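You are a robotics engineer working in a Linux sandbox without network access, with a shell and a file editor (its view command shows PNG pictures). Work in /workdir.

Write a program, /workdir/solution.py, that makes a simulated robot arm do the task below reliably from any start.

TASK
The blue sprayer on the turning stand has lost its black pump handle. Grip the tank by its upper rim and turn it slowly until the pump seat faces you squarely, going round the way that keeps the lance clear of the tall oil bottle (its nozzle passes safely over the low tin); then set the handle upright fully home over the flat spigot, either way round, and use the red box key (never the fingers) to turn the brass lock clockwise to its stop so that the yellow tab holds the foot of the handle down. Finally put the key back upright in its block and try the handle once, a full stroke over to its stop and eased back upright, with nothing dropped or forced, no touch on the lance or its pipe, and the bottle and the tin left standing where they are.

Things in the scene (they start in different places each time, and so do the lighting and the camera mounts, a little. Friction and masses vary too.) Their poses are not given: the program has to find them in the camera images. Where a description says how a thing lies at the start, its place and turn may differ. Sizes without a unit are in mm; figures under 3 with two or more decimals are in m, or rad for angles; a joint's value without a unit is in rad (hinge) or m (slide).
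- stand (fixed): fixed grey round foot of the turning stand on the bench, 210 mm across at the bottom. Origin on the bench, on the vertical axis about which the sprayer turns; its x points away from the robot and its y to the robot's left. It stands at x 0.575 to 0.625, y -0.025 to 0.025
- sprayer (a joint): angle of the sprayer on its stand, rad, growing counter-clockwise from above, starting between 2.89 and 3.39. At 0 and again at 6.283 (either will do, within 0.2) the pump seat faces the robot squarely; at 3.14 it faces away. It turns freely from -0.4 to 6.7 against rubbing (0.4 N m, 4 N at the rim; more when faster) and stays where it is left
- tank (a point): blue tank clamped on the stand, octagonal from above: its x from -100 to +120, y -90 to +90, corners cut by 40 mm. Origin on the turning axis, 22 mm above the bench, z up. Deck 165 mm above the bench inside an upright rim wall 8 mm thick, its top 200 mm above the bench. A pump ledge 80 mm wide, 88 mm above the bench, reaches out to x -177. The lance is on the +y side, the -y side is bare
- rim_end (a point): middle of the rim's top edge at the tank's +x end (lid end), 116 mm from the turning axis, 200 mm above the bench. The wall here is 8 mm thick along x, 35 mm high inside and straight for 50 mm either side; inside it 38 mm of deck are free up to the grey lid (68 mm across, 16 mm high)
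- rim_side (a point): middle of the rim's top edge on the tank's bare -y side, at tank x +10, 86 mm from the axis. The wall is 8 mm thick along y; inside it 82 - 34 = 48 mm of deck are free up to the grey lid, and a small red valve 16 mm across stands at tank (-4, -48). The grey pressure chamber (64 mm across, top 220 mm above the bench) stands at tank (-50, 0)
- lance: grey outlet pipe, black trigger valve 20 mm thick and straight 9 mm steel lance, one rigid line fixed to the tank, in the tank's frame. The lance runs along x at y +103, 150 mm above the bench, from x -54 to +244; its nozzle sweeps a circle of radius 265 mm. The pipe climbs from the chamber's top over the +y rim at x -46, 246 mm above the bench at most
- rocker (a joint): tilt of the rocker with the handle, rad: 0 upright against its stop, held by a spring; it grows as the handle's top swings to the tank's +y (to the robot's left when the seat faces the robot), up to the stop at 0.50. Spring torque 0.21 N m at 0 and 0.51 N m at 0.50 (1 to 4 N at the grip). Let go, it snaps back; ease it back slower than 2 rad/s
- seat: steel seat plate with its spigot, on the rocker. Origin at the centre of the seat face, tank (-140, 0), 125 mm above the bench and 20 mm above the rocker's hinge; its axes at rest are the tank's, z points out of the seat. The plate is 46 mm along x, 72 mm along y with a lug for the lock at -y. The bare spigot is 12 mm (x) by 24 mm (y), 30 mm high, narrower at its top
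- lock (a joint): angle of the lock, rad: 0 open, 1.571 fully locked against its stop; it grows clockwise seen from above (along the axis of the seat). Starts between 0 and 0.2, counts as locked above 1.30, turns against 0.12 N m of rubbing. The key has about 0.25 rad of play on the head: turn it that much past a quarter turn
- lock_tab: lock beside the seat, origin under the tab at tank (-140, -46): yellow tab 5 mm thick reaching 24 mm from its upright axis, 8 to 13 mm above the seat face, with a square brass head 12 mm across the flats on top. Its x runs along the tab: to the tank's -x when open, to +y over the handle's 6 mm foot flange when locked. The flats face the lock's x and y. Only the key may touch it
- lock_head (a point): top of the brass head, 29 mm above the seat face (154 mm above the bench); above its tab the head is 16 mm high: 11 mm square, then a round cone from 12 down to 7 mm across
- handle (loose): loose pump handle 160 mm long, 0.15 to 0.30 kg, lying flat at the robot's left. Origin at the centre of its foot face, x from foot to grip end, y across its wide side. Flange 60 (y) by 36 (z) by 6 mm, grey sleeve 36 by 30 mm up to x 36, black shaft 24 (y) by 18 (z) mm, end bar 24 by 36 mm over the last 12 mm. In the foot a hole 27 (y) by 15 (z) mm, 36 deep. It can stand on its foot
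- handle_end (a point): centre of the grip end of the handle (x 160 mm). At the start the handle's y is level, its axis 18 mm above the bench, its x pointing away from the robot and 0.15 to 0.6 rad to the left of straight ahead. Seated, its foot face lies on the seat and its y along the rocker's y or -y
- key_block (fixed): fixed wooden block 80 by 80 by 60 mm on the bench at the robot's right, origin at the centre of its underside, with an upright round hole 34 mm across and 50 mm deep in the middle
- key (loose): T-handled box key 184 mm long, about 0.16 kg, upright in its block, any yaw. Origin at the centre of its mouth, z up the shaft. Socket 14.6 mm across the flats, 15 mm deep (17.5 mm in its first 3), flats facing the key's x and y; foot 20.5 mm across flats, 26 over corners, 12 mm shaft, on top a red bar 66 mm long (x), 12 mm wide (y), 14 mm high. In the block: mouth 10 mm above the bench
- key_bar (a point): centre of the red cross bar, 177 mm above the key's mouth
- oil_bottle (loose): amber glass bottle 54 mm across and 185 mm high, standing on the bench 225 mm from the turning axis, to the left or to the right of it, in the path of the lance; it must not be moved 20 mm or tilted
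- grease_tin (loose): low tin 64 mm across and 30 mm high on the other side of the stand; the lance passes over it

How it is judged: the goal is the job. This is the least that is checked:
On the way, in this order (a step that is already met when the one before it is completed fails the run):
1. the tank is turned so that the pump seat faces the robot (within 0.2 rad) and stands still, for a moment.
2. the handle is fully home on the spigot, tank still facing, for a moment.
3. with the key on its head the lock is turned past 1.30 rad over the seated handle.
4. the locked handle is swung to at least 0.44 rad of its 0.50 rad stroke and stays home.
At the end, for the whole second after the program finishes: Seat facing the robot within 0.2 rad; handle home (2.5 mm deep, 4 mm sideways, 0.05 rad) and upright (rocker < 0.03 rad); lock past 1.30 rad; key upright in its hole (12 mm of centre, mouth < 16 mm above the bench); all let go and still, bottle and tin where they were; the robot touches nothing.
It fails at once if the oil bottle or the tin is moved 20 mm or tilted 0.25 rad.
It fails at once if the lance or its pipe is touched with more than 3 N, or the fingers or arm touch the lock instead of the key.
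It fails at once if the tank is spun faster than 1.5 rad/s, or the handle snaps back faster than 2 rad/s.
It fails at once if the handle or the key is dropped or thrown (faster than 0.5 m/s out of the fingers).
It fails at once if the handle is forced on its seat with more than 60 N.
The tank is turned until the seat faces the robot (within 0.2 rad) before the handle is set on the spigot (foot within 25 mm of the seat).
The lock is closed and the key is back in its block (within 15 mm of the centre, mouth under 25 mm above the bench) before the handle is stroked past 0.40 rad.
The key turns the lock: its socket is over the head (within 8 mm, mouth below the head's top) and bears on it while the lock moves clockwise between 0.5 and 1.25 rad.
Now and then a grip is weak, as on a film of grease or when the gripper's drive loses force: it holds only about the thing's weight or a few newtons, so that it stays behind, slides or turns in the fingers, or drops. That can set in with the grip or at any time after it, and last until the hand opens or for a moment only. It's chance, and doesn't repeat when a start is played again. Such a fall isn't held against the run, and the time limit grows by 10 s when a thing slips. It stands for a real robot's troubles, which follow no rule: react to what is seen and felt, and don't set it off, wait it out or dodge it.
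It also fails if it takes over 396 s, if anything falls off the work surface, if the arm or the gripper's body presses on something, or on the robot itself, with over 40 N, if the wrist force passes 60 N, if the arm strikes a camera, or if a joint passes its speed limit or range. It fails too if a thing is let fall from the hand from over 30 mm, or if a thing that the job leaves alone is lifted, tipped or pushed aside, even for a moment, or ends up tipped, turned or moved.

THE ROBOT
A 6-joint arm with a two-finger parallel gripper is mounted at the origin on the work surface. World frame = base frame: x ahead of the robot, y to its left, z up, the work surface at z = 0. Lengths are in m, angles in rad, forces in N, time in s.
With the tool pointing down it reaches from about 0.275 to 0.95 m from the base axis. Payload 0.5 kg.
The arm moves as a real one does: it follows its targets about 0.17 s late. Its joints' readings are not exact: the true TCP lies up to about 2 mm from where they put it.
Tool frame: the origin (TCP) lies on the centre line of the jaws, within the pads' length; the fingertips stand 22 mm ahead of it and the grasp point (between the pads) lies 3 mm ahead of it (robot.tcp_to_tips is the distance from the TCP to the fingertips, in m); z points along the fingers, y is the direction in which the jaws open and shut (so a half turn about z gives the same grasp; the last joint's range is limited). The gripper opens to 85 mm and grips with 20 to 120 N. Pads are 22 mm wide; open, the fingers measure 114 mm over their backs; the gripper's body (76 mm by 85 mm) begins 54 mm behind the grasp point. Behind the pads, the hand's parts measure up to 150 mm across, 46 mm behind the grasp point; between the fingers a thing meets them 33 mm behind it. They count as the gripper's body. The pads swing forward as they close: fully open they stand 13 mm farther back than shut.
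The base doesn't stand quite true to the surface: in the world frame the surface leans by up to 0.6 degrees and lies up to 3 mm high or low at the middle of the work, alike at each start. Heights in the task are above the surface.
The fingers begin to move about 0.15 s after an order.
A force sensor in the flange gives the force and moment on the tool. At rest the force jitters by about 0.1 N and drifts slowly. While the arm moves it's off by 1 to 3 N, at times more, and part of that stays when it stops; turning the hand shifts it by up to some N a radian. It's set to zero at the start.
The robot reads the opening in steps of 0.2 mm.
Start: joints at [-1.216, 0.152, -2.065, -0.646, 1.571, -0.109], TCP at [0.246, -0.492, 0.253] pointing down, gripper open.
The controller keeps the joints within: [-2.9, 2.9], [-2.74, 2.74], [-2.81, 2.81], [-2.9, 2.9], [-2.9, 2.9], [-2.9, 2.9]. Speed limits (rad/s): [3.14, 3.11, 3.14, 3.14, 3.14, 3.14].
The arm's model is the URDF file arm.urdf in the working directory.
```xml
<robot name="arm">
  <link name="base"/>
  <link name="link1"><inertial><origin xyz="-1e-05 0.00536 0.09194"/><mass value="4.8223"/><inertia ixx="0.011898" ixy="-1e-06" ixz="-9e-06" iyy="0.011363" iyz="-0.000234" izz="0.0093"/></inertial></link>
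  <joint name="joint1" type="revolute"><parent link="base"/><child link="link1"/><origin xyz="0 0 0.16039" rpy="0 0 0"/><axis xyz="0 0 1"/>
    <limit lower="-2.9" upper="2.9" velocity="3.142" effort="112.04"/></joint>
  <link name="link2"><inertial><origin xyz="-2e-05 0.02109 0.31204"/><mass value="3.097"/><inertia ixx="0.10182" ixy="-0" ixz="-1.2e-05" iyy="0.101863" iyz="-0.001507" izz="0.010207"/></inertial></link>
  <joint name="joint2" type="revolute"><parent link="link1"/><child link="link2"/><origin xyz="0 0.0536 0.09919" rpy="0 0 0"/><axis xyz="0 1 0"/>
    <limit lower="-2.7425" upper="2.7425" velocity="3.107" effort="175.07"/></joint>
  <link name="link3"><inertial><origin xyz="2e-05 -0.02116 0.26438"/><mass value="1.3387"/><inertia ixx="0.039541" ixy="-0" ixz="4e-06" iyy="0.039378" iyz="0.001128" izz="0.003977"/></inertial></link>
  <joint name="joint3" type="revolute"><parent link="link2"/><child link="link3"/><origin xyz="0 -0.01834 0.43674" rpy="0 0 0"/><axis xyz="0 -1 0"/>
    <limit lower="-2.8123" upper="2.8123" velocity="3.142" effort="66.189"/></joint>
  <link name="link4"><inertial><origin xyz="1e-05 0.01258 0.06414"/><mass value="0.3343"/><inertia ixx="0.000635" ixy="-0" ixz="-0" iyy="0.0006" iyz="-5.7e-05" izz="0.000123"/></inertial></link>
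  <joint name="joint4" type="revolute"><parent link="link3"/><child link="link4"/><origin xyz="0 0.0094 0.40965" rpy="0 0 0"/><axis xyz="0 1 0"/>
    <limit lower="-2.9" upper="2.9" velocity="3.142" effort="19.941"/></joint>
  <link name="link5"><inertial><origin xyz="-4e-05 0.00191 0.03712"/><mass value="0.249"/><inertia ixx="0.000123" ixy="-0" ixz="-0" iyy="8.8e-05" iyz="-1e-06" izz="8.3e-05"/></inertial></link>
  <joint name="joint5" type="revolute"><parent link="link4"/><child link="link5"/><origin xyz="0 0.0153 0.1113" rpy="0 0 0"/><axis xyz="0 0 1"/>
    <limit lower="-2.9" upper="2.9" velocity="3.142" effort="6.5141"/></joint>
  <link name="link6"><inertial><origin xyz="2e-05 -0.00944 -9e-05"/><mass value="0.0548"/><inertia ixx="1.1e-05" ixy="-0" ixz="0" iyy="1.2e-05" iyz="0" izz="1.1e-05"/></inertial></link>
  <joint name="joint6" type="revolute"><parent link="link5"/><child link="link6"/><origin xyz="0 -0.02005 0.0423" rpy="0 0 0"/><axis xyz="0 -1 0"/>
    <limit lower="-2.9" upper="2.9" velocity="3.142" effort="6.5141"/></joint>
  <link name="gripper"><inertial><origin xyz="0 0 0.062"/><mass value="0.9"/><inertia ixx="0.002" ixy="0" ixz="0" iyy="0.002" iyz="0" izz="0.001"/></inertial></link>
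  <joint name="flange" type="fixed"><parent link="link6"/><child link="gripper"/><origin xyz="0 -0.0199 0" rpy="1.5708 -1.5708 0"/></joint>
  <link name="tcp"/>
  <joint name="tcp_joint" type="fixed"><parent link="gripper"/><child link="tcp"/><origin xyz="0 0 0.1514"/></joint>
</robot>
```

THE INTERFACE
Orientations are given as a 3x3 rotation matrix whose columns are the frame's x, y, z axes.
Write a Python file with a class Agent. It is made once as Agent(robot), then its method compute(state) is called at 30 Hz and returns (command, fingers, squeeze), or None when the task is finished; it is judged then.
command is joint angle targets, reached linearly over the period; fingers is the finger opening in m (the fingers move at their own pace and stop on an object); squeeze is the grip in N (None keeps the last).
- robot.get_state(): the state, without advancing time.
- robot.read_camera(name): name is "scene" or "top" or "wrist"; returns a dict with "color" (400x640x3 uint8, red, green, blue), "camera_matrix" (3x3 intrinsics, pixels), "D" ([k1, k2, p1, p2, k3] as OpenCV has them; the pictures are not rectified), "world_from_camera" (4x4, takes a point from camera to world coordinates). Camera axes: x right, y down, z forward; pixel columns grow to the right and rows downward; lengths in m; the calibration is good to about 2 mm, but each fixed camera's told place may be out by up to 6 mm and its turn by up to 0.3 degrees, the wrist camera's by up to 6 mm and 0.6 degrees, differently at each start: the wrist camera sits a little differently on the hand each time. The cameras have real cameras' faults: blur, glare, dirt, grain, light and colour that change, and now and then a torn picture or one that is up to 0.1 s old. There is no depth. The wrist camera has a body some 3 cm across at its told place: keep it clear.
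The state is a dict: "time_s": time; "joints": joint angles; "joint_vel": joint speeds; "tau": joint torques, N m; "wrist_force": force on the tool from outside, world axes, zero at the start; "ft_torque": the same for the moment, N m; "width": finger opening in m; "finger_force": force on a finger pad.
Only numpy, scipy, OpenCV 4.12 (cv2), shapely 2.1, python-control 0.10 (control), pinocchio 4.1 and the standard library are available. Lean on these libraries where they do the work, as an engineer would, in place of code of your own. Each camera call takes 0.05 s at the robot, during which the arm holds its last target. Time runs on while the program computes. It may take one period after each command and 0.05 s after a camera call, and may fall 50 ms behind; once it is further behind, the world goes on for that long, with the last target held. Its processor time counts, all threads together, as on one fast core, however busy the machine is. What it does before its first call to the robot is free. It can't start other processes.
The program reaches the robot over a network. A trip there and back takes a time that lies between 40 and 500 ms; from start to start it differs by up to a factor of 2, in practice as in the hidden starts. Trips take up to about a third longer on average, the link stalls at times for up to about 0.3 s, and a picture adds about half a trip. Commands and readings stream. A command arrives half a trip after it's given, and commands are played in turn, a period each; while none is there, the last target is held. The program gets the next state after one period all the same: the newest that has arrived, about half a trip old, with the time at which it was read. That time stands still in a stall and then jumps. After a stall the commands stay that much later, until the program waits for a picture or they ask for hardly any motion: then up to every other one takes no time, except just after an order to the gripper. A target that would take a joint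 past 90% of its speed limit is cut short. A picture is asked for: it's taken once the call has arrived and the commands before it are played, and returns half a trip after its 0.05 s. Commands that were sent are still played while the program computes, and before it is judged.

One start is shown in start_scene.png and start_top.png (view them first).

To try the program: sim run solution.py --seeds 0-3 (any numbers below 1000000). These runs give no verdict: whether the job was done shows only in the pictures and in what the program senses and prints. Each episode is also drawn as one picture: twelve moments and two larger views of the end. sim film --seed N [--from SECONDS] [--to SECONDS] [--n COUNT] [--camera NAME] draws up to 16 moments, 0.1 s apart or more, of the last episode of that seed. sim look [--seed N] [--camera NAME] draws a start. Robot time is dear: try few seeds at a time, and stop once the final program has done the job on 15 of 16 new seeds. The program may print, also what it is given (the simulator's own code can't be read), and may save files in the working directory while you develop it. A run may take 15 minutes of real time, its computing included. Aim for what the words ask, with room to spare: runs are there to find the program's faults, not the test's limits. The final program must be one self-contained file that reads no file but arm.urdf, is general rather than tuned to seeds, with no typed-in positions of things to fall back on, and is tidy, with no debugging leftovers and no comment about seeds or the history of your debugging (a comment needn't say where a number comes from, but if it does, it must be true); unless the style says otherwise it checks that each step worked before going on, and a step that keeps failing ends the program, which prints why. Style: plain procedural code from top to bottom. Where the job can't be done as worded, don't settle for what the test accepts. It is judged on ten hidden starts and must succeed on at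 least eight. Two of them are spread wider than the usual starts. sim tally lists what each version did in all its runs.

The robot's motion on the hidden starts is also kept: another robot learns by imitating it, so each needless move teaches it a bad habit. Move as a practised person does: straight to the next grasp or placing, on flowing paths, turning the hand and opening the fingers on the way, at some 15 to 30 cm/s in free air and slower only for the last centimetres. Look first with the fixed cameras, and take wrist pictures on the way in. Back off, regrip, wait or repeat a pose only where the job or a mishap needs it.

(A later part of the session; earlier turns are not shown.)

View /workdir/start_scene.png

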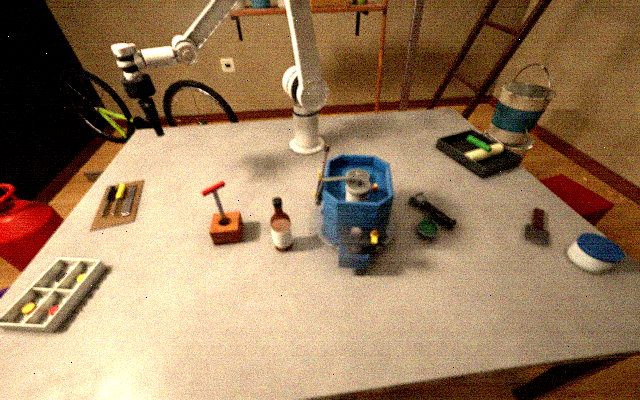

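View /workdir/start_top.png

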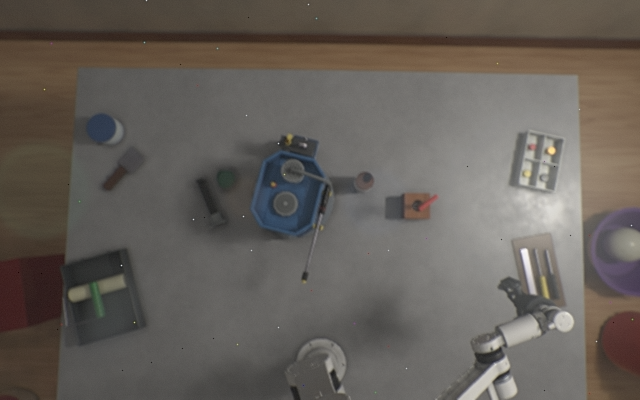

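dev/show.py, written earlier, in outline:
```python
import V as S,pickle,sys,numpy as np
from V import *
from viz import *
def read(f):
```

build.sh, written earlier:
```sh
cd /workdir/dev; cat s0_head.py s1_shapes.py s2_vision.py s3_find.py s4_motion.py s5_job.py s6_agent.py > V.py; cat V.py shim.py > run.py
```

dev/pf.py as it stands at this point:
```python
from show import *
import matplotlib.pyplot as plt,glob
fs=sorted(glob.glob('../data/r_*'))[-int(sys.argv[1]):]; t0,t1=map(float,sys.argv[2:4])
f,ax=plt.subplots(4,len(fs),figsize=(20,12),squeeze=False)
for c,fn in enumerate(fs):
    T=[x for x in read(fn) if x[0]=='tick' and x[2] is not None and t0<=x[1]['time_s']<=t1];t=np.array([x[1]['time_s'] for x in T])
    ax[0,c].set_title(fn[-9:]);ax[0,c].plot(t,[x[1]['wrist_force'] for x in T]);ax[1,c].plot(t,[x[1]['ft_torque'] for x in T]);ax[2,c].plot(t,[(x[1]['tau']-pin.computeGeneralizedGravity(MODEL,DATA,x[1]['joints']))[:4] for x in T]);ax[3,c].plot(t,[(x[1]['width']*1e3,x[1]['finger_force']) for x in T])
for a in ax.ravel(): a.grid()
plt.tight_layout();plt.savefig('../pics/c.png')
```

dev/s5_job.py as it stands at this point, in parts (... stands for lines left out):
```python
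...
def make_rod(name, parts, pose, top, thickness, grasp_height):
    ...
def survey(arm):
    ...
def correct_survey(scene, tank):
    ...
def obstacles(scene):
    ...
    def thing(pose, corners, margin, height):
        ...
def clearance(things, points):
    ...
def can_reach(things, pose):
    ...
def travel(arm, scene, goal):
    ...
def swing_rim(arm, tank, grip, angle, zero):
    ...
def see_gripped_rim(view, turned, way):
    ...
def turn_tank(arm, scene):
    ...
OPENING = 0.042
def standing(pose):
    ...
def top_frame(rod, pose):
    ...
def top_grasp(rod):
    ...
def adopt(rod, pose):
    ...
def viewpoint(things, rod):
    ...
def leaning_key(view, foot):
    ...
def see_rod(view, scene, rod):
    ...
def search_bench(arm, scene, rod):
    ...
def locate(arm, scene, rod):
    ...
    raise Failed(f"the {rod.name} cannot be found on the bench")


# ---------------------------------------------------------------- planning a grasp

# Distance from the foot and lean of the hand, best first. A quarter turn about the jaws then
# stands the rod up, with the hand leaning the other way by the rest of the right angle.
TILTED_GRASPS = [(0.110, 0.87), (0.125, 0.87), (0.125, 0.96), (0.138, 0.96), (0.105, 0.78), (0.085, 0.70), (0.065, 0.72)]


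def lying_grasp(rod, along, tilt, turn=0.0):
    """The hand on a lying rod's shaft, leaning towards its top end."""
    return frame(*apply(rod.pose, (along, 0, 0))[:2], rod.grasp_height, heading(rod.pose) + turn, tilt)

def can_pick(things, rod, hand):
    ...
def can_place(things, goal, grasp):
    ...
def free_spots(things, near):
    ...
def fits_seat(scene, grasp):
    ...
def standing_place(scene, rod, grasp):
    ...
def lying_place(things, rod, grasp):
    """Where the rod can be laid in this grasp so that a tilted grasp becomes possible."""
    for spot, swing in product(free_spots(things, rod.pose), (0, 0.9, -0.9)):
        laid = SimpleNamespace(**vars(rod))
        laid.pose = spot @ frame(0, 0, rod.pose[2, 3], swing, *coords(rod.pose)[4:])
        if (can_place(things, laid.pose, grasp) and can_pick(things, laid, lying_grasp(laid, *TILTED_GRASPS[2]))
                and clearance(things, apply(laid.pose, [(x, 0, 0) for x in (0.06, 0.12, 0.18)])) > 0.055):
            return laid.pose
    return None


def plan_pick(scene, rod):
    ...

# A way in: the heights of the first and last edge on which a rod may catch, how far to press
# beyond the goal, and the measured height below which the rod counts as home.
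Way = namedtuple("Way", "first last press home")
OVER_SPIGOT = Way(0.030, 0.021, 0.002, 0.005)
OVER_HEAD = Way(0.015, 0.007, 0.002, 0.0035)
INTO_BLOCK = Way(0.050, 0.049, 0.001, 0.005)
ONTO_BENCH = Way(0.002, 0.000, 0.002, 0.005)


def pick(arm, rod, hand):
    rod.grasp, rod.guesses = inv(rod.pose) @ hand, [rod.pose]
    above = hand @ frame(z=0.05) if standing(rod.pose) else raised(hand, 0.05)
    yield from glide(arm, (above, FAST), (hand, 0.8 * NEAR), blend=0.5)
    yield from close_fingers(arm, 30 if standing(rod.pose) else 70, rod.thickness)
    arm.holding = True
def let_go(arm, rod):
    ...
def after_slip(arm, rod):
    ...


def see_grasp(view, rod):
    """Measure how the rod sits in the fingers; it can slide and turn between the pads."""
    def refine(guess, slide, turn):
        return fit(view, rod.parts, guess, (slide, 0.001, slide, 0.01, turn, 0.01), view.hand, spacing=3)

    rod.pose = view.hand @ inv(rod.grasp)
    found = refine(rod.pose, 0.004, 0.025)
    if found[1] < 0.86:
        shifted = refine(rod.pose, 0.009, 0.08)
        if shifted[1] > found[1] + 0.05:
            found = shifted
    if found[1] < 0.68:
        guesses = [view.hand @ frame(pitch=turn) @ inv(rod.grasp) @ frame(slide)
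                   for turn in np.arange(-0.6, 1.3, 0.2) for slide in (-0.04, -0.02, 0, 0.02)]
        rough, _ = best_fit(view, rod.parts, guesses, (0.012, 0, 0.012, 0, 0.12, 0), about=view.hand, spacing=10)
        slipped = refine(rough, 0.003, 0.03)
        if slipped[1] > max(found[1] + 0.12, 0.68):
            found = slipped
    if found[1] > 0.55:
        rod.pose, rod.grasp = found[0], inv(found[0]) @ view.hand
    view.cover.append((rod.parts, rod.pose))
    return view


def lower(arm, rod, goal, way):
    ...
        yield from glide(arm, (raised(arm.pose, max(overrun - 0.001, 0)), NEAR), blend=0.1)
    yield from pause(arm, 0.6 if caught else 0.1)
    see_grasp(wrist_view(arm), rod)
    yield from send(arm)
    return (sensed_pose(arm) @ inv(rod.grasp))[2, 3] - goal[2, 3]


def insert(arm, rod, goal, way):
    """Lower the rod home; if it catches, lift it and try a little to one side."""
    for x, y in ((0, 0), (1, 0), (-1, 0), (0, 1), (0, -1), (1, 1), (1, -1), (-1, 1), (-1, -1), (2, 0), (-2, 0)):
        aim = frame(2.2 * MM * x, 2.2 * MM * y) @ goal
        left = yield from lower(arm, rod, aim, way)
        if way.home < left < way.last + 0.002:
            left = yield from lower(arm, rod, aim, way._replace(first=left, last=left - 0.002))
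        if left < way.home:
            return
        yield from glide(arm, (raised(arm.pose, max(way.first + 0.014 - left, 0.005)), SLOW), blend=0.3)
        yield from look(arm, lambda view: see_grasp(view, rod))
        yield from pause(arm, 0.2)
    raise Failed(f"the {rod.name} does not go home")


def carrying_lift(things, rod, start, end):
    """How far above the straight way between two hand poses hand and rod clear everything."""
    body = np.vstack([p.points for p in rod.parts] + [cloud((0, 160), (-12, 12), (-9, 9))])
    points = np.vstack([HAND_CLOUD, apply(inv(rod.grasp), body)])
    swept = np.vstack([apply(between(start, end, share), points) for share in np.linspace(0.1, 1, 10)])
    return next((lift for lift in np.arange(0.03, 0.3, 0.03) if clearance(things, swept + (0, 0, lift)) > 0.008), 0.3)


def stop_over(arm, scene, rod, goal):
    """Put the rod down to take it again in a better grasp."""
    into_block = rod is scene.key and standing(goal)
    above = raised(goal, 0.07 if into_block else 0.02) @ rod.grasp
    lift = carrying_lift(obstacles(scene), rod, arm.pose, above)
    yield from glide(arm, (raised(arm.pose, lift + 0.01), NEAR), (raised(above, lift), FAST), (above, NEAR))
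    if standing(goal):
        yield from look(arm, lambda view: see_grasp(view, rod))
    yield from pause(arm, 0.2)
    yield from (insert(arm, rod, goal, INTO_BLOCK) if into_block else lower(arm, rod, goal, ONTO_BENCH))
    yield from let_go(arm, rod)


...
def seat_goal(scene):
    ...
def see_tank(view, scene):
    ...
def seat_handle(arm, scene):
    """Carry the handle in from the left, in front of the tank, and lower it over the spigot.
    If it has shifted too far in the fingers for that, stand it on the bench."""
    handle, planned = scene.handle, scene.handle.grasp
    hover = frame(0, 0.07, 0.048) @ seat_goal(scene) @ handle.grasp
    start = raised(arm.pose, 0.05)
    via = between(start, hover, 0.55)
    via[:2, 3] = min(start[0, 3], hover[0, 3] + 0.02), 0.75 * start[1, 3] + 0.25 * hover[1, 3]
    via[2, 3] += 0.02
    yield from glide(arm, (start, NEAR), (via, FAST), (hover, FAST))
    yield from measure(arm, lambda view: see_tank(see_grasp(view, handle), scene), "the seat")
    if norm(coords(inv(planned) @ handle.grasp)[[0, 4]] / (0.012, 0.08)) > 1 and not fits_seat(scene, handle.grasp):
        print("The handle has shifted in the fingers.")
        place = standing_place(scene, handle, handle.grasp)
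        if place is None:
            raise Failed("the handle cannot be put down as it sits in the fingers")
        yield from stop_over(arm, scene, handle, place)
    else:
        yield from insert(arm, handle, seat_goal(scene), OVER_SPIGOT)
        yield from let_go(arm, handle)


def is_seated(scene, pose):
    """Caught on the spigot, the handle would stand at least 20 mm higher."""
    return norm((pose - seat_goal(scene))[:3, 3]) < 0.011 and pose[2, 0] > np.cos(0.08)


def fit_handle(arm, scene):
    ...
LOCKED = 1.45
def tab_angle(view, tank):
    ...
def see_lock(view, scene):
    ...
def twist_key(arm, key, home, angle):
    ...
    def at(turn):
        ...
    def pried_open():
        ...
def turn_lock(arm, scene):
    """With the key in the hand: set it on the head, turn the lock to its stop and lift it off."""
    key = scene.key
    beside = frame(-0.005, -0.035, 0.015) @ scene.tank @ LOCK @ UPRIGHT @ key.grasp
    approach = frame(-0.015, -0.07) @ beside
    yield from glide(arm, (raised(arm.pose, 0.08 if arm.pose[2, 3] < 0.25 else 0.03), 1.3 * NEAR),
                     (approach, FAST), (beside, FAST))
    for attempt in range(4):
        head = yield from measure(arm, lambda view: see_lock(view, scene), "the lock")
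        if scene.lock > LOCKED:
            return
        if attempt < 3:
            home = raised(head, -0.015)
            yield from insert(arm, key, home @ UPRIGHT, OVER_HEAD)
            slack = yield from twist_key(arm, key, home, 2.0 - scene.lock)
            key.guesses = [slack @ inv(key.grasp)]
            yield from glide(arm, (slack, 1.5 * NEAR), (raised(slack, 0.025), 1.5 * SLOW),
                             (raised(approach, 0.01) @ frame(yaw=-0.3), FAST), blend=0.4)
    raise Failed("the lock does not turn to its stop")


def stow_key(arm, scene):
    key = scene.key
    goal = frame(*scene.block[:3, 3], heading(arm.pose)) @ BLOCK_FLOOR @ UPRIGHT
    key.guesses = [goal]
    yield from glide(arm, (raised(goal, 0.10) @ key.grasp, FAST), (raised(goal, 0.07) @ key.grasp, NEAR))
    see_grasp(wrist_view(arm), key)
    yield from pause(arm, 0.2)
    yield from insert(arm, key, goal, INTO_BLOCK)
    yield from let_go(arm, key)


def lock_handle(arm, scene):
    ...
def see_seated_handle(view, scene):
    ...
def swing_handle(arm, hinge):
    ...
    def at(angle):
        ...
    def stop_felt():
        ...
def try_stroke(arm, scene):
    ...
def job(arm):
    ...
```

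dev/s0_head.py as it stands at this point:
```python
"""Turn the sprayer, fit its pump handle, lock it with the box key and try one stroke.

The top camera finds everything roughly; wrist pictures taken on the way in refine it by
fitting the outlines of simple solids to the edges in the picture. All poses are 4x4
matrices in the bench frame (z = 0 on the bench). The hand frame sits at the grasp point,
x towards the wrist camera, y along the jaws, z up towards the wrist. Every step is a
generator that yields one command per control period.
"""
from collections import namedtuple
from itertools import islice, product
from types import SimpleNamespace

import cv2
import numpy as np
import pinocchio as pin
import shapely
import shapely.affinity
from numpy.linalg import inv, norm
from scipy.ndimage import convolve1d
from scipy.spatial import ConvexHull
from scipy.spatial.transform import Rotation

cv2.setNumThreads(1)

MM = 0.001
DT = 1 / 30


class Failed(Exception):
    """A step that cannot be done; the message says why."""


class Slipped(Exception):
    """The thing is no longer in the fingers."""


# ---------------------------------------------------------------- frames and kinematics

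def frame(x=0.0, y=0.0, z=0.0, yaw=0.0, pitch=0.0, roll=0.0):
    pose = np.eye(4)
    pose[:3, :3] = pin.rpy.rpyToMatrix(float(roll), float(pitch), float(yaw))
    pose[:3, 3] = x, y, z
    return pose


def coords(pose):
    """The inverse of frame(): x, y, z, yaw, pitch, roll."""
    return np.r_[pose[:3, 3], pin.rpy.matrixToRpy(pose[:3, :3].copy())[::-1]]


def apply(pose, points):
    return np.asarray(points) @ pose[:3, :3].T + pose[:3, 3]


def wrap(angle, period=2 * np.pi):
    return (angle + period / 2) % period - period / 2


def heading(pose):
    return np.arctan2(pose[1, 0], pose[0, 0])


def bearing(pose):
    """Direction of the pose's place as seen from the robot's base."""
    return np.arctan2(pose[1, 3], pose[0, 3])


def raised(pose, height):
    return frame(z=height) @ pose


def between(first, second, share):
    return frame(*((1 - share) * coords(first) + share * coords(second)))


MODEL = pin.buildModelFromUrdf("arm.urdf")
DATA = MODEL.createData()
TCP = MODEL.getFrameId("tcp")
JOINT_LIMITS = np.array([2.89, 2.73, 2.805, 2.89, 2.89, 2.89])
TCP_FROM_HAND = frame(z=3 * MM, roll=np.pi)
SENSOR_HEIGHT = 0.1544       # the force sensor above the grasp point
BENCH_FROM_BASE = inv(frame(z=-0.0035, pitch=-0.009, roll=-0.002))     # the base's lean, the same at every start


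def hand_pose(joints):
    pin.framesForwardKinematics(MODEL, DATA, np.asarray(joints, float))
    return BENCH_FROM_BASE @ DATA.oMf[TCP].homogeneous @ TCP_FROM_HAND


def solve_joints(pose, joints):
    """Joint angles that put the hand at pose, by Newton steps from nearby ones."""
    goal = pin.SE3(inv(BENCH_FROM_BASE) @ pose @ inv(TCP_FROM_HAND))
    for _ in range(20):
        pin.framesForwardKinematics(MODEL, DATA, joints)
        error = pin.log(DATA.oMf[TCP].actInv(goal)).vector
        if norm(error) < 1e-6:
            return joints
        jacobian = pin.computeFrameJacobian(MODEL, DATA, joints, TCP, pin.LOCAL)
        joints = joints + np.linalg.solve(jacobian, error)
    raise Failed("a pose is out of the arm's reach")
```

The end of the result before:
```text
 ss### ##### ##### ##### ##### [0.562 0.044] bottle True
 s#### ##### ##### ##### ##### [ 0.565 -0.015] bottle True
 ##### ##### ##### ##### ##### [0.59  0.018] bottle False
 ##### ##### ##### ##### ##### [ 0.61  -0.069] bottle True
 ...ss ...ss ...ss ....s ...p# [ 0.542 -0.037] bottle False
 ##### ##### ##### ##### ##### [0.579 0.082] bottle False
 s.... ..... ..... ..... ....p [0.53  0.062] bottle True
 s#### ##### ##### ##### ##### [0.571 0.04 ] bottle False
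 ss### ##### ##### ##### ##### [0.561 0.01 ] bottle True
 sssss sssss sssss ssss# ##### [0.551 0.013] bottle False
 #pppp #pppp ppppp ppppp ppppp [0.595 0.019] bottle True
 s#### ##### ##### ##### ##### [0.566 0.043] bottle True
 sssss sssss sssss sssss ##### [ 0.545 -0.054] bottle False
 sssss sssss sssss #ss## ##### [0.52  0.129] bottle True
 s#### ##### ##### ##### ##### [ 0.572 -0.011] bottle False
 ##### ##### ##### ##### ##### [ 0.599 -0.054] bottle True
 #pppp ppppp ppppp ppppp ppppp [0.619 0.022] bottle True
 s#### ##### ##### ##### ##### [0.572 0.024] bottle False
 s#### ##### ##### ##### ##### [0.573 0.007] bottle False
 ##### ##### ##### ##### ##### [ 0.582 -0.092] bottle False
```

```bash
cd /workdir/dev; cat > t33.py <<'E'
from show import *
import glob
np.set_printoptions(suppress=True,linewidth=200)
fs=sorted(glob.glob('../data/r_*'))[-20:]
ims=[]
for fn in fs:
    L=read(fn); V_={x[1]:x for x in L if x[0]=='view'}
    ys=[x for x in L if x[0]=='fit' and len(x[2])==4 and x[9] is not None and x[5] is not None and np.allclose(x[5],x[9]) and x[3][2,3]>.16 and x[3][2,0]>.9 and abs(x[9][2,2])<.9]
    if not ys: continue
    y=ys[0]; x=V_[y[1]]; v=make_view(x[3],x[4]); v.cover=y[8]; hand=y[9]; g=inv(y[3])@hand
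    print(fn[-9:], (coords(g)*1e3).round(1)[[0,2,4]]); R=[]
    for turn,sl,tu in ((0,.004,.025),(0,.009,.08),(-.06,.004,.02),(-.03,.004,.02),(.03,.004,.02),(.06,.004,.02)):
        p,q=fit(v,HANDLE,hand@frame(pitch=turn)@inv(g),(sl,.001,sl,.01,tu,.01),hand,3); n=len(outline(v,HANDLE,p,3)[0])
        R.append((n*(2*q-1),p)); print('    ',turn,tu,(coords(inv(p)@hand)*1e3).round(1)[[0,2,4]],((p-y[3])[:3,3]*1e3).round(1),'q %.2f n %d sup %.0f'%(q,n,R[-1][0]))
    p=max(R,key=lambda r:r[0])[1]
    c=x[3]['color']; im=(255*(c[:,:,::-1]/np.percentile(c,99.5)).clip(0,1)).astype(np.uint8).copy()
    im=cv2.resize(im[240:400,180:380],None,fx=2,fy=2,interpolation=cv2.INTER_CUBIC); o=np.array([180,240]);k=2
    P_,n=outline(v,HANDLE,p,4)
    for u in project(v,apply(p,P_)): cv2.circle(im,tuple(np.round(((u-o+.5)*k-.5)*16).astype(int)),14,(0,255,0),-1,cv2.LINE_AA,4)
    cv2.putText(im,fn[-9:],(5,18),0,.55,(0,255,255),2); ims.append(im)
sheet(ims,'views.png',5)
E
python t33.py
```

View /workdir/pics/views.png

```text
_2705.pkl [125.    6.9 960. ]
     0 0.025 [125.9   4.6 944.1] [-4.2 -0.1 -1. ] q 0.93 n 167 sup 145
     0 0.08 [126.    4.6 943.9] [-4.3 -0.1 -1. ] q 0.94 n 167 sup 147
     -0.06 0.02 [ 128.1    6.7 1014.2] [ 6.7  0.5 -2.5] q 0.98 n 140 sup 134
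     -0.03 0.02 [ 127.9    6.5 1008.9] [ 5.9  0.4 -2.4] q 0.92 n 138 sup 116
     0.03 0.02 [125.9   4.6 943.5] [-4.3 -0.1 -1. ] q 0.93 n 167 sup 145
     0.06 0.02 [126.6   4.1 918.2] [-8.1  0.  -1.6] q 0.76 n 190 sup 100
_2707.pkl [ 65.    7.8 720. ]
     0 0.025 [ 65.5   5.9 718.2] [-2.  -0.1 -0.5] q 0.76 n 366 sup 188
     0 0.08 [ 64.6   5.5 727.2] [-1.9  0.1  0.4] q 0.73 n 369 sup 172
     -0.06 0.02 [ 64.8   8.9 762.7] [3.8 0.8 0.6] q 0.66 n 379 sup 123
     -0.03 0.02 [ 65.8   7.9 738.9] [ 1.3  0.1 -0.6] q 0.72 n 376 sup 165
     0.03 0.02 [ 65.1   3.9 699. ] [-5.3 -0.3 -0.2] q 0.65 n 342 sup 105
     0.06 0.02 [ 65.5   7.2 665.5] [-4.2  0.3 -0.8] q 0.60 n 314 sup 66
_2708.pkl [110.   7. 870.]
     0 0.025 [112.1   6.5 865.3] [-0.9 -0.2 -2.1] q 0.81 n 265 sup 163
     0 0.08 [114.1   7.  860.9] [-1.   0.3 -4.2] q 0.83 n 258 sup 169
     -0.06 0.02 [110.5   7.6 928.7] [7.1 0.3 0.2] q 0.78 n 256 sup 145
     -0.03 0.02 [110.    6.  892.4] [1.5 0.1 0.1] q 0.84 n 264 sup 178
     0.03 0.02 [112.3   6.7 863. ] [-1.1 -0.1 -2.4] q 0.84 n 265 sup 178
     0.06 0.02 [113.7   5.8 831.2] [-5.6  0.1 -3.9] q 0.76 n 264 sup 136
_2711.pkl [110.    7.9 870. ]
     0 0.025 [110.1   5.6 864.7] [-2.8 -0.1 -0.1] q 0.89 n 275 sup 217
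     0 0.08 [113.7   6.  862.5] [-2.7  0.5 -3.8] q 0.80 n 264 sup 156
     -0.06 0.02 [111.    9.1 947.4] [9.8 0.1 0. ] q 0.92 n 271 sup 229
     -0.03 0.02 [110.4   6.8 892.2] [ 1.4  0.1 -0.3] q 0.84 n 265 sup 179
     0.03 0.02 [110.1   5.6 864.1] [-2.9 -0.2 -0.2] q 0.89 n 276 sup 216
     0.06 0.02 [109.6   3.8 822.4] [-9.3 -0.3  0.3] q 0.83 n 285 sup 187
_5999.pkl [110.    6.3 870. ]
     0 0.025 [112.5   6.  873.5] [ 0.1  0.2 -2.5] q 0.89 n 278 sup 214
     0 0.08 [112.6   6.  873.7] [ 0.2  0.2 -2.6] q 0.87 n 278 sup 208
     -0.06 0.02 [113.1   8.  921.3] [ 7.5  0.4 -2.5] q 0.79 n 268 sup 154
     -0.03 0.02 [112.7   6.7 889.6] [ 2.6  0.3 -2.6] q 0.81 n 278 sup 172
     0.03 0.02 [112.6   6.  872.1] [-0.   0.2 -2.6] q 0.88 n 278 sup 212
     0.06 0.02 [112.1   4.4 834.1] [-5.9  0.  -2.2] q 0.74 n 285 sup 137
_6210.pkl [125.    7.1 960. ]
     0 0.025 [126.1   5.1 967. ] [-1.2  0.2 -1. ] q 0.98 n 138 sup 132
     0 0.08 [ 126.8    6.3 1009.2] [ 5.4  0.5 -1.4] q 0.99 n 145 sup 143
     -0.06 0.02 [ 126.8    6.3 1011. ] [ 5.6  0.5 -1.3] q 1.00 n 145 sup 145
     -0.03 0.02 [ 126.7    6.2 1007. ] [ 5.   0.4 -1.3] q 0.99 n 144 sup 140
     0.03 0.02 [125.4   4.  933. ] [-6.5  0.1 -0.5] q 0.94 n 171 sup 151
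     0.06 0.02 [130.2   5.5 922.1] [-6.6  0.1 -5.3] q 0.86 n 191 sup 139
_6276.pkl [110.    6.7 870. ]
     0 0.025 [110.    4.9 897.4] [1.3 0.4 0.2] q 0.79 n 263 sup 154
     0 0.08 [110.3   6.1 924.7] [5.4 0.4 0.2] q 0.97 n 263 sup 245
     -0.06 0.02 [110.3   6.1 924.9] [5.5 0.4 0.2] q 0.97 n 264 sup 246
     -0.03 0.02 [110.3   6.1 924.4] [5.4 0.4 0.2] q 0.97 n 263 sup 245
     0.03 0.02 [109.7   3.  852.8] [-5.5  0.2  0.3] q 0.73 n 274 sup 125
     0.06 0.02 [109.4   1.6 821.1] [-10.4   0.2   0.6] q 0.67 n 286 sup 99
_6373.pkl [110.    9.1 870. ]
     0 0.025 [109.2   6.4 861.7] [-3.6 -0.2  0.7] q 0.87 n 279 sup 205
     0 0.08 [109.2   6.3 859.9] [-3.9 -0.2  0.8] q 0.87 n 280 sup 208
     -0.06 0.02 [110.1   9.3 928.9] [6.7 0.1 0.7] q 0.83 n 283 sup 188
     -0.03 0.02 [109.7   8.  897.6] [ 1.9 -0.1  0.6] q 0.84 n 281 sup 193
     0.03 0.02 [109.2   6.3 858.8] [-4.  -0.3  0.8] q 0.88 n 279 sup 209
     0.06 0.02 [108.9   5.4 838.7] [-7.2 -0.3  1. ] q 0.79 n 274 sup 159
14890.pkl [110.  10. 870.]
     0 0.025 [111.5   6.6 872.2] [-3.1 -0.1 -1.5] q 0.90 n 281 sup 225
     0 0.08 [111.5   6.6 872.2] [-3.1 -0.1 -1.5] q 0.90 n 281 sup 225
     -0.06 0.02 [111.8   8.1 907.2] [ 2.2  0.3 -1.5] q 0.85 n 275 sup 191
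     -0.03 0.02 [111.6   7.4 889.9] [-0.4  0.3 -1.5] q 0.86 n 278 sup 202
     0.03 0.02 [111.2   5.9 855.4] [-5.7 -0.2 -1.3] q 0.81 n 284 sup 174
     0.06 0.02 [111.    4.8 830. ] [-9.6 -0.3 -1.1] q 0.77 n 283 sup 155
14891.pkl [110.    8.2 870. ]
     0 0.025 [109.6   5.7 863.3] [-3.2 -0.2  0.3] q 0.87 n 290 sup 214
     0 0.08 [114.5   7.9 843.8] [-3.2  0.6 -4.7] q 0.83 n 285 sup 189
     -0.06 0.02 [110.    7.8 913. ] [4.4 0.4 0.5] q 0.75 n 275 sup 137
     -0.03 0.02 [109.8   7.2 897.1] [1.9 0.1 0.4] q 0.83 n 281 sup 183
     0.03 0.02 [109.6   5.7 862.8] [-3.3 -0.2  0.3] q 0.87 n 290 sup 214
     0.06 0.02 [114.2   7.2 824.5] [-6.2  0.5 -4.4] q 0.75 n 282 sup 139
20186.pkl [110.    7.3 870. ]
     0 0.025 [110.8  10.  839.5] [-0.7 -0.3 -1.1] q 0.35 n 253 sup -74
     0 0.08 [112.9   9.8 824.1] [-2.7  0.3 -3.3] q 0.35 n 241 sup -74
     -0.06 0.02 [108.9   4.  938.4] [ 4.2 -0.7  1.6] q 0.36 n 234 sup -67
     -0.03 0.02 [111.8  12.3 891.4] [ 7.4 -0.9 -1.5] q 0.36 n 280 sup -80
     0.03 0.02 [111.1   9.4 824.4] [-2.9  1.  -1.4] q 0.42 n 242 sup -40
     0.06 0.02 [110.    8.6 810.8] [-5.2 -0.5 -0.3] q 0.34 n 242 sup -77
26112.pkl [110.    6.6 870. ]
     0 0.025 [110.4   6.  860.8] [-1.7 -0.  -0.4] q 0.84 n 289 sup 197
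     0 0.08 [110.4   6.  860.7] [-1.7 -0.  -0.4] q 0.83 n 288 sup 192
     -0.06 0.02 [110.3   8.2 912.2] [6.2 0.7 0.1] q 0.78 n 280 sup 154
     -0.03 0.02 [110.3   7.5 894.6] [ 3.5  0.3 -0. ] q 0.82 n 281 sup 179
     0.03 0.02 [113.5   6.3 856.6] [-1.8  0.4 -3.5] q 0.80 n 282 sup 170
     0.06 0.02 [115.    8.3 839.1] [-1.9  0.7 -5.2] q 0.80 n 282 sup 168
26117.pkl [110.    9.2 870. ]
     0 0.025 [111.5   6.6 871.9] [-2.3 -0.1 -1.5] q 0.88 n 281 sup 215
     0 0.08 [111.5   6.6 872.1] [-2.3 -0.1 -1.5] q 0.88 n 281 sup 213
     -0.06 0.02 [112.1   8.8 924.2] [ 5.7  0.5 -1.4] q 0.83 n 269 sup 177
     -0.03 0.02 [111.7   7.4 889.8] [ 0.4  0.2 -1.5] q 0.86 n 278 sup 200
     0.03 0.02 [111.5   6.6 870.7] [-2.5 -0.1 -1.5] q 0.89 n 283 sup 223
     0.06 0.02 [111.    4.8 829.7] [-8.8 -0.4 -1.1] q 0.78 n 283 sup 159
26118.pkl [110.    6.9 870. ]
     0 0.025 [111.9   5.8 869.9] [-1.2 -0.1 -1.9] q 0.89 n 268 sup 210
     0 0.08 [117.3   8.  852.2] [-1.   0.6 -7.4] q 0.81 n 261 sup 161
     -0.06 0.02 [112.3   7.8 919.9] [ 6.4  0.7 -1.8] q 0.83 n 259 sup 169
     -0.03 0.02 [112.1   6.5 888.7] [ 1.7  0.2 -1.9] q 0.84 n 266 sup 182
     0.03 0.02 [111.9   5.7 869. ] [-1.3 -0.1 -1.9] q 0.89 n 269 sup 211
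     0.06 0.02 [111.3   4.  830.1] [-7.3 -0.2 -1.4] q 0.75 n 278 sup 137
30931.pkl [110.    6.8 870. ]
     0 0.025 [111.9   5.8 869.9] [-1.  -0.1 -1.9] q 0.89 n 268 sup 212
     0 0.08 [112.    5.8 869.8] [-1.  -0.1 -2. ] q 0.90 n 268 sup 214
     -0.06 0.02 [112.4   7.8 920.5] [ 6.7  0.6 -1.9] q 0.82 n 257 sup 164
     -0.03 0.02 [112.1   6.6 889.2] [ 1.9  0.1 -2. ] q 0.88 n 265 sup 201
     0.03 0.02 [111.9   5.7 868.8] [-1.2 -0.1 -1.9] q 0.88 n 269 sup 205
     0.06 0.02 [111.4   4.1 830.4] [-7.1 -0.3 -1.5] q 0.75 n 276 sup 140
30932.pkl [125.    5.9 960. ]
     0 0.025 [128.    6.6 996.5] [ 5.4  0.2 -2.7] q 0.99 n 156 sup 154
     0 0.08 [128.1   6.7 996.8] [ 5.5  0.2 -2.7] q 1.00 n 157 sup 157
     -0.06 0.02 [ 128.4    7.2 1018.6] [ 8.9  0.3 -2.8] q 1.00 n 128 sup 128
     -0.03 0.02 [128.    6.6 996.8] [ 5.5  0.2 -2.6] q 0.99 n 156 sup 154
     0.03 0.02 [127.6   5.7 959.1] [-0.3 -0.1 -2.6] q 0.86 n 177 sup 129
     0.06 0.02 [127.    4.4 907.2] [-8.2 -0.3 -2. ] q 0.74 n 182 sup 86
30935.pkl [125.    6.7 960. ]
     0 0.025 [125.9   4.6 944.3] [-4.1 -0.2 -1. ] q 0.92 n 167 sup 139
     0 0.08 [126.    4.6 944. ] [-4.2 -0.2 -1. ] q 0.92 n 167 sup 139
     -0.06 0.02 [ 128.1    6.7 1014.2] [ 6.9  0.5 -2.5] q 0.98 n 140 sup 134
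     -0.03 0.02 [ 127.7    6.5 1008.9] [ 6.   0.4 -2.3] q 0.95 n 138 sup 124
     0.03 0.02 [125.9   4.6 943.7] [-4.2 -0.2 -1. ] q 0.91 n 167 sup 137
     0.06 0.02 [125.9   4.  919.2] [-7.9 -0.3 -1. ] q 0.75 n 192 sup 96
30937.pkl [110.    6.7 870. ]
     0 0.025 [111.    5.4 868.6] [-1.5 -0.2 -1. ] q 0.79 n 278 sup 160
     0 0.08 [112.2   9.3 964.9] [13.2  0.7 -0.8] q 0.96 n 243 sup 223
     -0.06 0.02 [111.9   8.6 947.8] [10.6  0.4 -0.9] q 0.86 n 259 sup 189
     -0.03 0.02 [111.2   6.2 888.5] [ 1.6  0.  -1.1] q 0.79 n 274 sup 158
     0.03 0.02 [111.    5.3 867.5] [-1.6 -0.2 -1. ] q 0.79 n 278 sup 162
     0.06 0.02 [110.4   3.  814.4] [-9.8 -0.3 -0.5] q 0.72 n 290 sup 128
```

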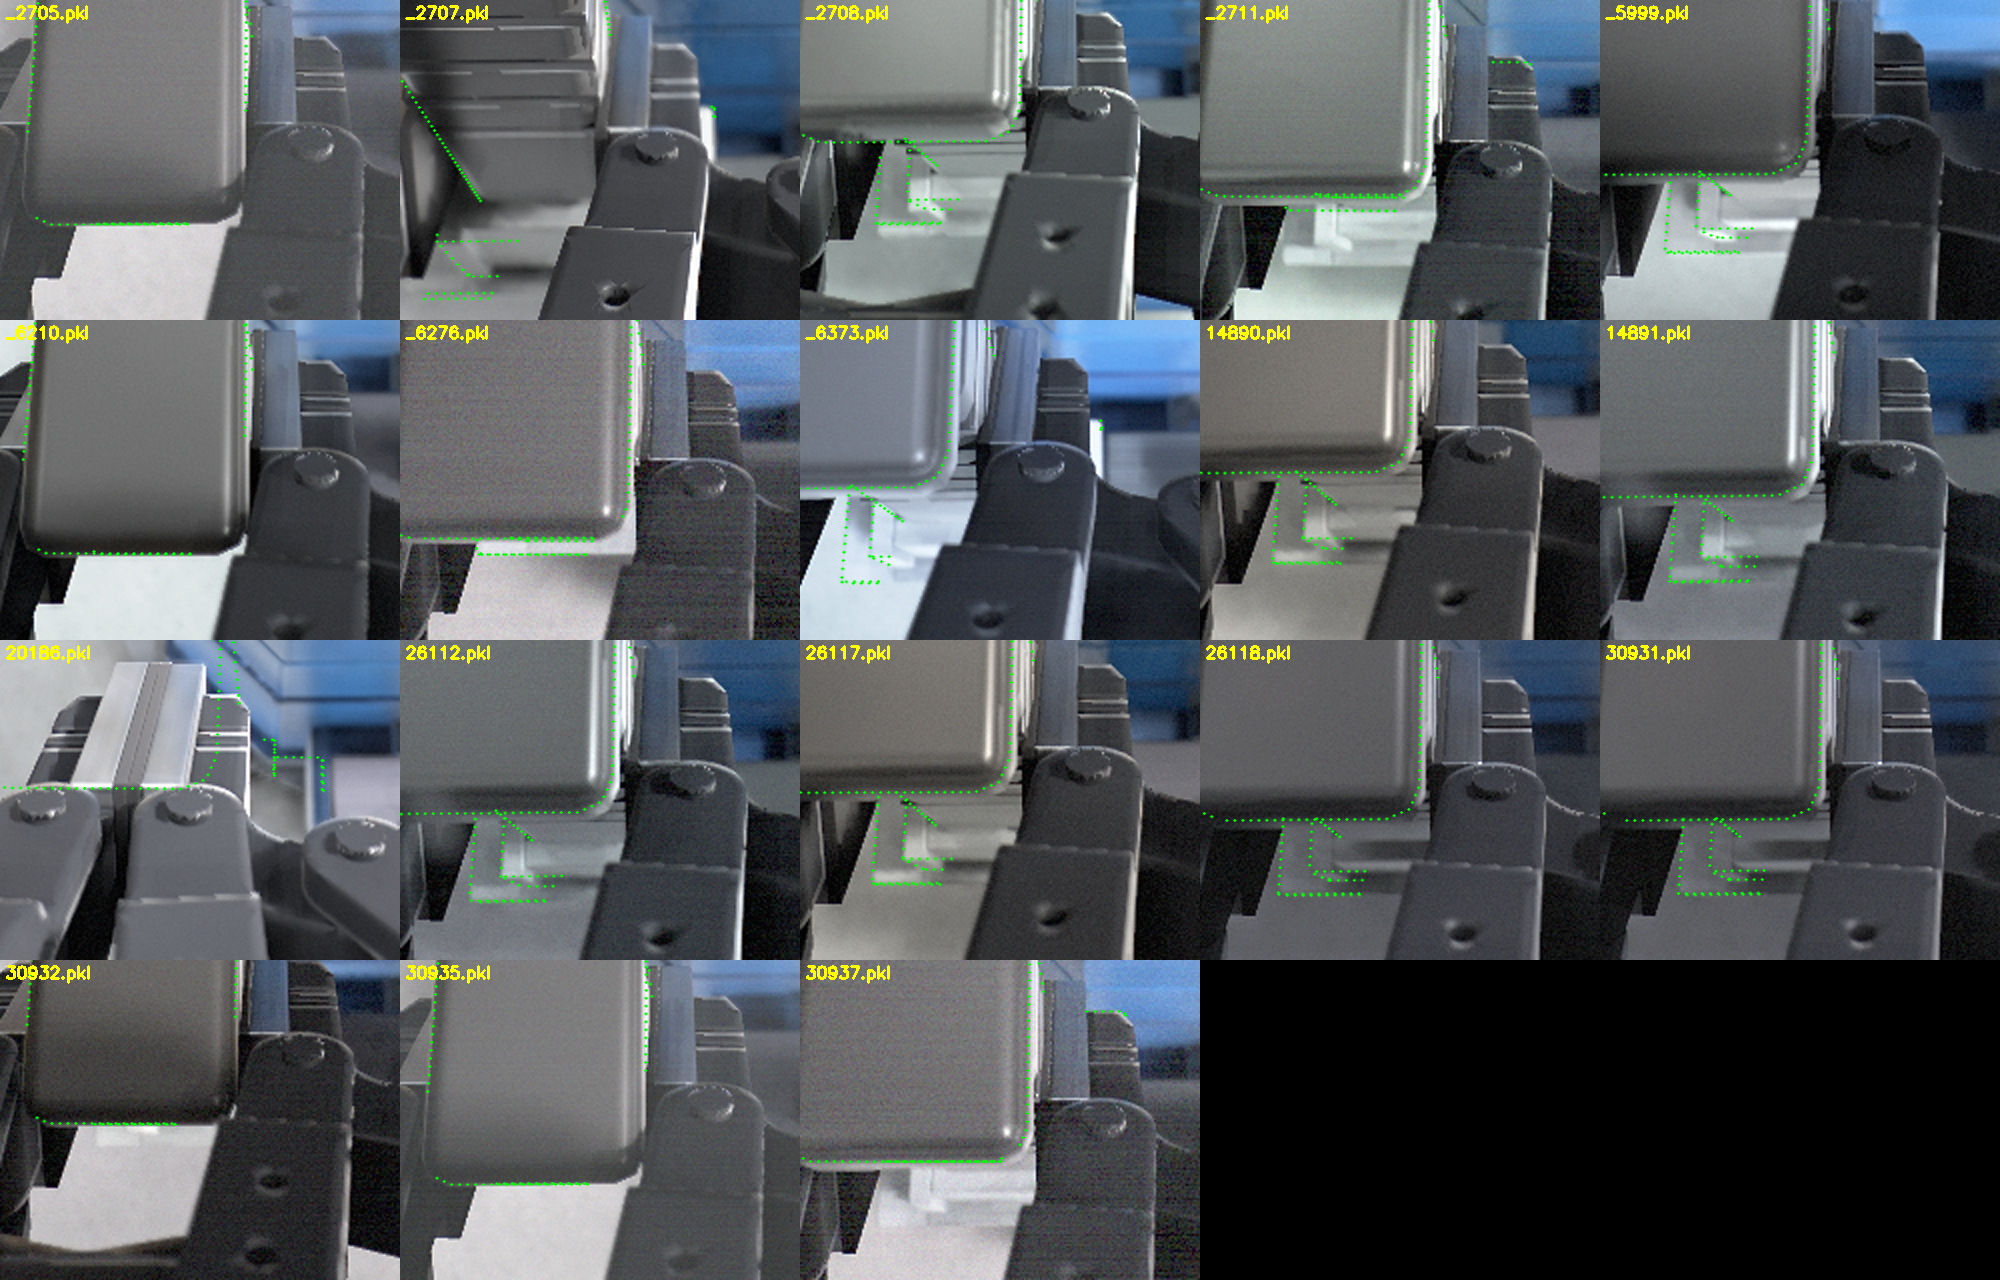

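```bash
cd /workdir/dev; python - <<'E'
def rep(a,b):
    global s
    assert s.count(a)==1,a
    s=s.replace(a,b)
s=open('s5_job.py').read()
rep('''    rod.pose = view.hand @ inv(rod.grasp)
    found = refine(rod.pose, 0.004, 0.025)
    if found[1] < 0.86:
        shifted = refine(rod.pose, 0.009, 0.08)
        if shifted[1] > found[1] + 0.05:
            found = shifted
''','''    def shown(found):
        return len(outline(view, rod.parts, found[0], 3)[0])

    rod.pose = view.hand @ inv(rod.grasp)
    found = refine(rod.pose, 0.004, 0.02)
    if found[1] < 0.86:
        shifted = refine(rod.pose, 0.009, 0.07)
        # A pose that hides the faint foot behind the bar would score well for the wrong reason.
        if shifted[1] > found[1] + 0.06 and shown(shifted) > 0.96 * shown(found):
            found = shifted
''')
rep('TILTED_GRASPS = [(0.110, 0.87), (0.125, 0.87), (0.125, 0.96), (0.138, 0.96), (0.105, 0.78), (0.085, 0.70), (0.065, 0.72)]',
    '''TILTED_GRASPS = [(0.085, 0.70), (0.105, 0.78), (0.110, 0.87), (0.065, 0.72), (0.125, 0.87), (0.115, 0.96), (0.138, 0.96)]''')
rep('lying_grasp(laid, *TILTED_GRASPS[2])','lying_grasp(laid, 0.115, 0.96)')
old=s[s.index('def insert'):s.index('def carrying_lift')]
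rep(old,'''def insert(arm, rod, goal, way, tries):
    """Lower the rod home; returns whether it got there. If it catches, lift it and try beside
    the best place so far: the higher it caught there, the further off it was."""
    aim, best = goal, np.inf
    for _ in range(tries):
        left = yield from lower(arm, rod, aim, way)
        if way.home < left < way.last + 0.002:
            left = yield from lower(arm, rod, aim, way._replace(first=left, last=left - 0.002))
        if left < way.home:
            return True
        if left < best - 0.002:
            best, centre, sidesteps = left, aim, cycle(SIDESTEPS)
        aim = frame(*np.interp(best, (way.last, way.first), (0.002, 0.005)) * np.array(next(sidesteps))) @ centre
        yield from glide(arm, (raised(arm.pose, max(way.first + 0.014 - left, 0.005)), SLOW), blend=0.3)
        yield from look(arm, lambda view: see_grasp(view, rod))
        yield from pause(arm, 0.2)
    return False


def insert_or_fail(arm, rod, goal, way):
    if not (yield from insert(arm, rod, goal, way, 9)):
        raise Failed(f"the {rod.name} does not go home")


''')
rep('''ONTO_BENCH = Way(0.002, 0.000, 0.002, 0.005)
''','''ONTO_BENCH = Way(0.002, 0.000, 0.002, 0.005)
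SIDESTEPS = [(1, 0), (-1, 0), (1.8, 0), (-1.8, 0), (0, 1), (0, -1), (1, 1), (-1, -1)]      # x is the less certain
''')
rep('insert(arm, rod, goal, INTO_BLOCK) if','insert_or_fail(arm, rod, goal, INTO_BLOCK) if')
rep('insert(arm, key, home @ UPRIGHT, OVER_HEAD)','insert_or_fail(arm, key, home @ UPRIGHT, OVER_HEAD)')
rep('insert(arm, key, goal, INTO_BLOCK)','insert_or_fail(arm, key, goal, INTO_BLOCK)')
old=s[s.index('    if norm(coords(inv(planned)'):s.index('def is_seated')]
rep(old,'''    held_well = norm(coords(inv(planned) @ handle.grasp)[[0, 4]] / (0.012, 0.08)) < 1 or fits_seat(scene, handle.grasp)
    if held_well and (yield from insert(arm, handle, seat_goal(scene), OVER_SPIGOT, 5)):
        yield from let_go(arm, handle)
        return
    print("The handle does not go home as it sits in the fingers.")
    place = standing_place(scene, handle, handle.grasp)
    if place is None:
        raise Failed("there is no room to put the handle down")
    yield from stop_over(arm, scene, handle, place)


''')
rep('If it has shifted too far in the fingers for that, stand it on the bench.','If that cannot be done in this grasp, stand it on the bench to be taken by its top.')
open('s5_job.py','w').write(s)
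s=open('s0_head.py').read(); rep('import islice','import cycle, islice'); open('s0_head.py','w').write(s)
E
sh build.sh; cat > t34.py <<'E'
from show import *
import glob
np.set_printoptions(suppress=True,linewidth=200)
for fn in sorted(glob.glob('../data/r_*'))[-20:]:
    L=read(fn); V_={x[1]:x for x in L if x[0]=='view'}; seen=set(); s=fn[-9:-4]
    for y in L:
        if y[0]=='fit' and y[9] is not None and y[5] is not None and np.allclose(y[5],y[9]) and y[1] not in seen:
            seen.add(y[1]); x=V_[y[1]]; H=len(y[2])==4
            if y[3][2,3]<.16 or x[2]>50: continue
            v=make_view(x[3],x[4],y[8]); v.hand=y[9]; rod=make_rod('',HANDLE if H else KEY,y[3],0,0,0); rod.grasp=inv(y[3])@y[9]; see_grasp(v,rod)
            s+=' | %s%.0f %s'%('H' if H else 'K',x[2],(coords(rod.grasp)*1e3).round(1)[[0,2,4]] if H else (inv(rod.grasp)[:3,3]*1e3).round(1))
    print(s[:190])
E
python t34.py
```

```text
_2705 | H24 [125.9   4.6 944.3] | H29 [127.3   5.6 950.1] | K44 [   2.2    0.3 -170.2]
_2707 | H25 [ 65.3   5.8 718.4] | K39 [   4.1    0.9 -181.2] | K49 [   3.8    0.4 -185. ]
_2708 | H25 [109.7   5.2 874.9] | K41 [   2.     0.8 -170.2]
_2711 | H24 [110.1   5.6 864.7] | K39 [   1.2    0.3 -170.3] | K48 [   1.2    0.  -170.1]
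_5999 | H24 [112.5   6.  873.5] | K38 [  -0.2    0.6 -171.3] | K48 [  -0.2    0.7 -171. ]
_6210 | H25 [126.    5.  964.2] | K41 [   1.5    0.2 -171.2]
_6276 | H25 [110.3   6.1 924.8] | H30 [110.6   6.1 896.6] | H35 [110.9   6.2 883.5] | K49 [   3.2    1.1 -174.1]
_6373 | H24 [109.2   6.4 860.6] | K38 [   2.7    0.4 -169. ] | K50 [   2.     0.5 -167.8]
14890 | H32 [111.5   6.6 872.1]
14891 | H31 [109.6   5.7 863.4]
20181 | H46 [ 145.     1.1 1569.7]
20185
20186 | H25 [110.    7.3 870. ]
26112 | H38 [110.4   6.  860.9]
26117 | H33 [111.5   6.6 872.1]
26118 | H26 [111.9   5.8 870. ] | K41 [  -0.    0. -172.]
30931 | H26 [112.    5.8 869.9] | K43 [  -0.   -0. -172.]
30932 | H35 [127.7   6.1 972.9]
30935 | H24 [125.9   4.6 944.3] | H29 [127.1   5.4 949.3] | K46 [   2.8    0.4 -170.4]
30937 | H25 [111.    5.4 868.7] | H30 [112.3   9.3 965.1] | H34 [112.2   9.3 965. ] | H39 [112.3   9.3 965.3] | H44 [112.3   9.3 965.3] | H48 [112.3   9.3 965.4]
```

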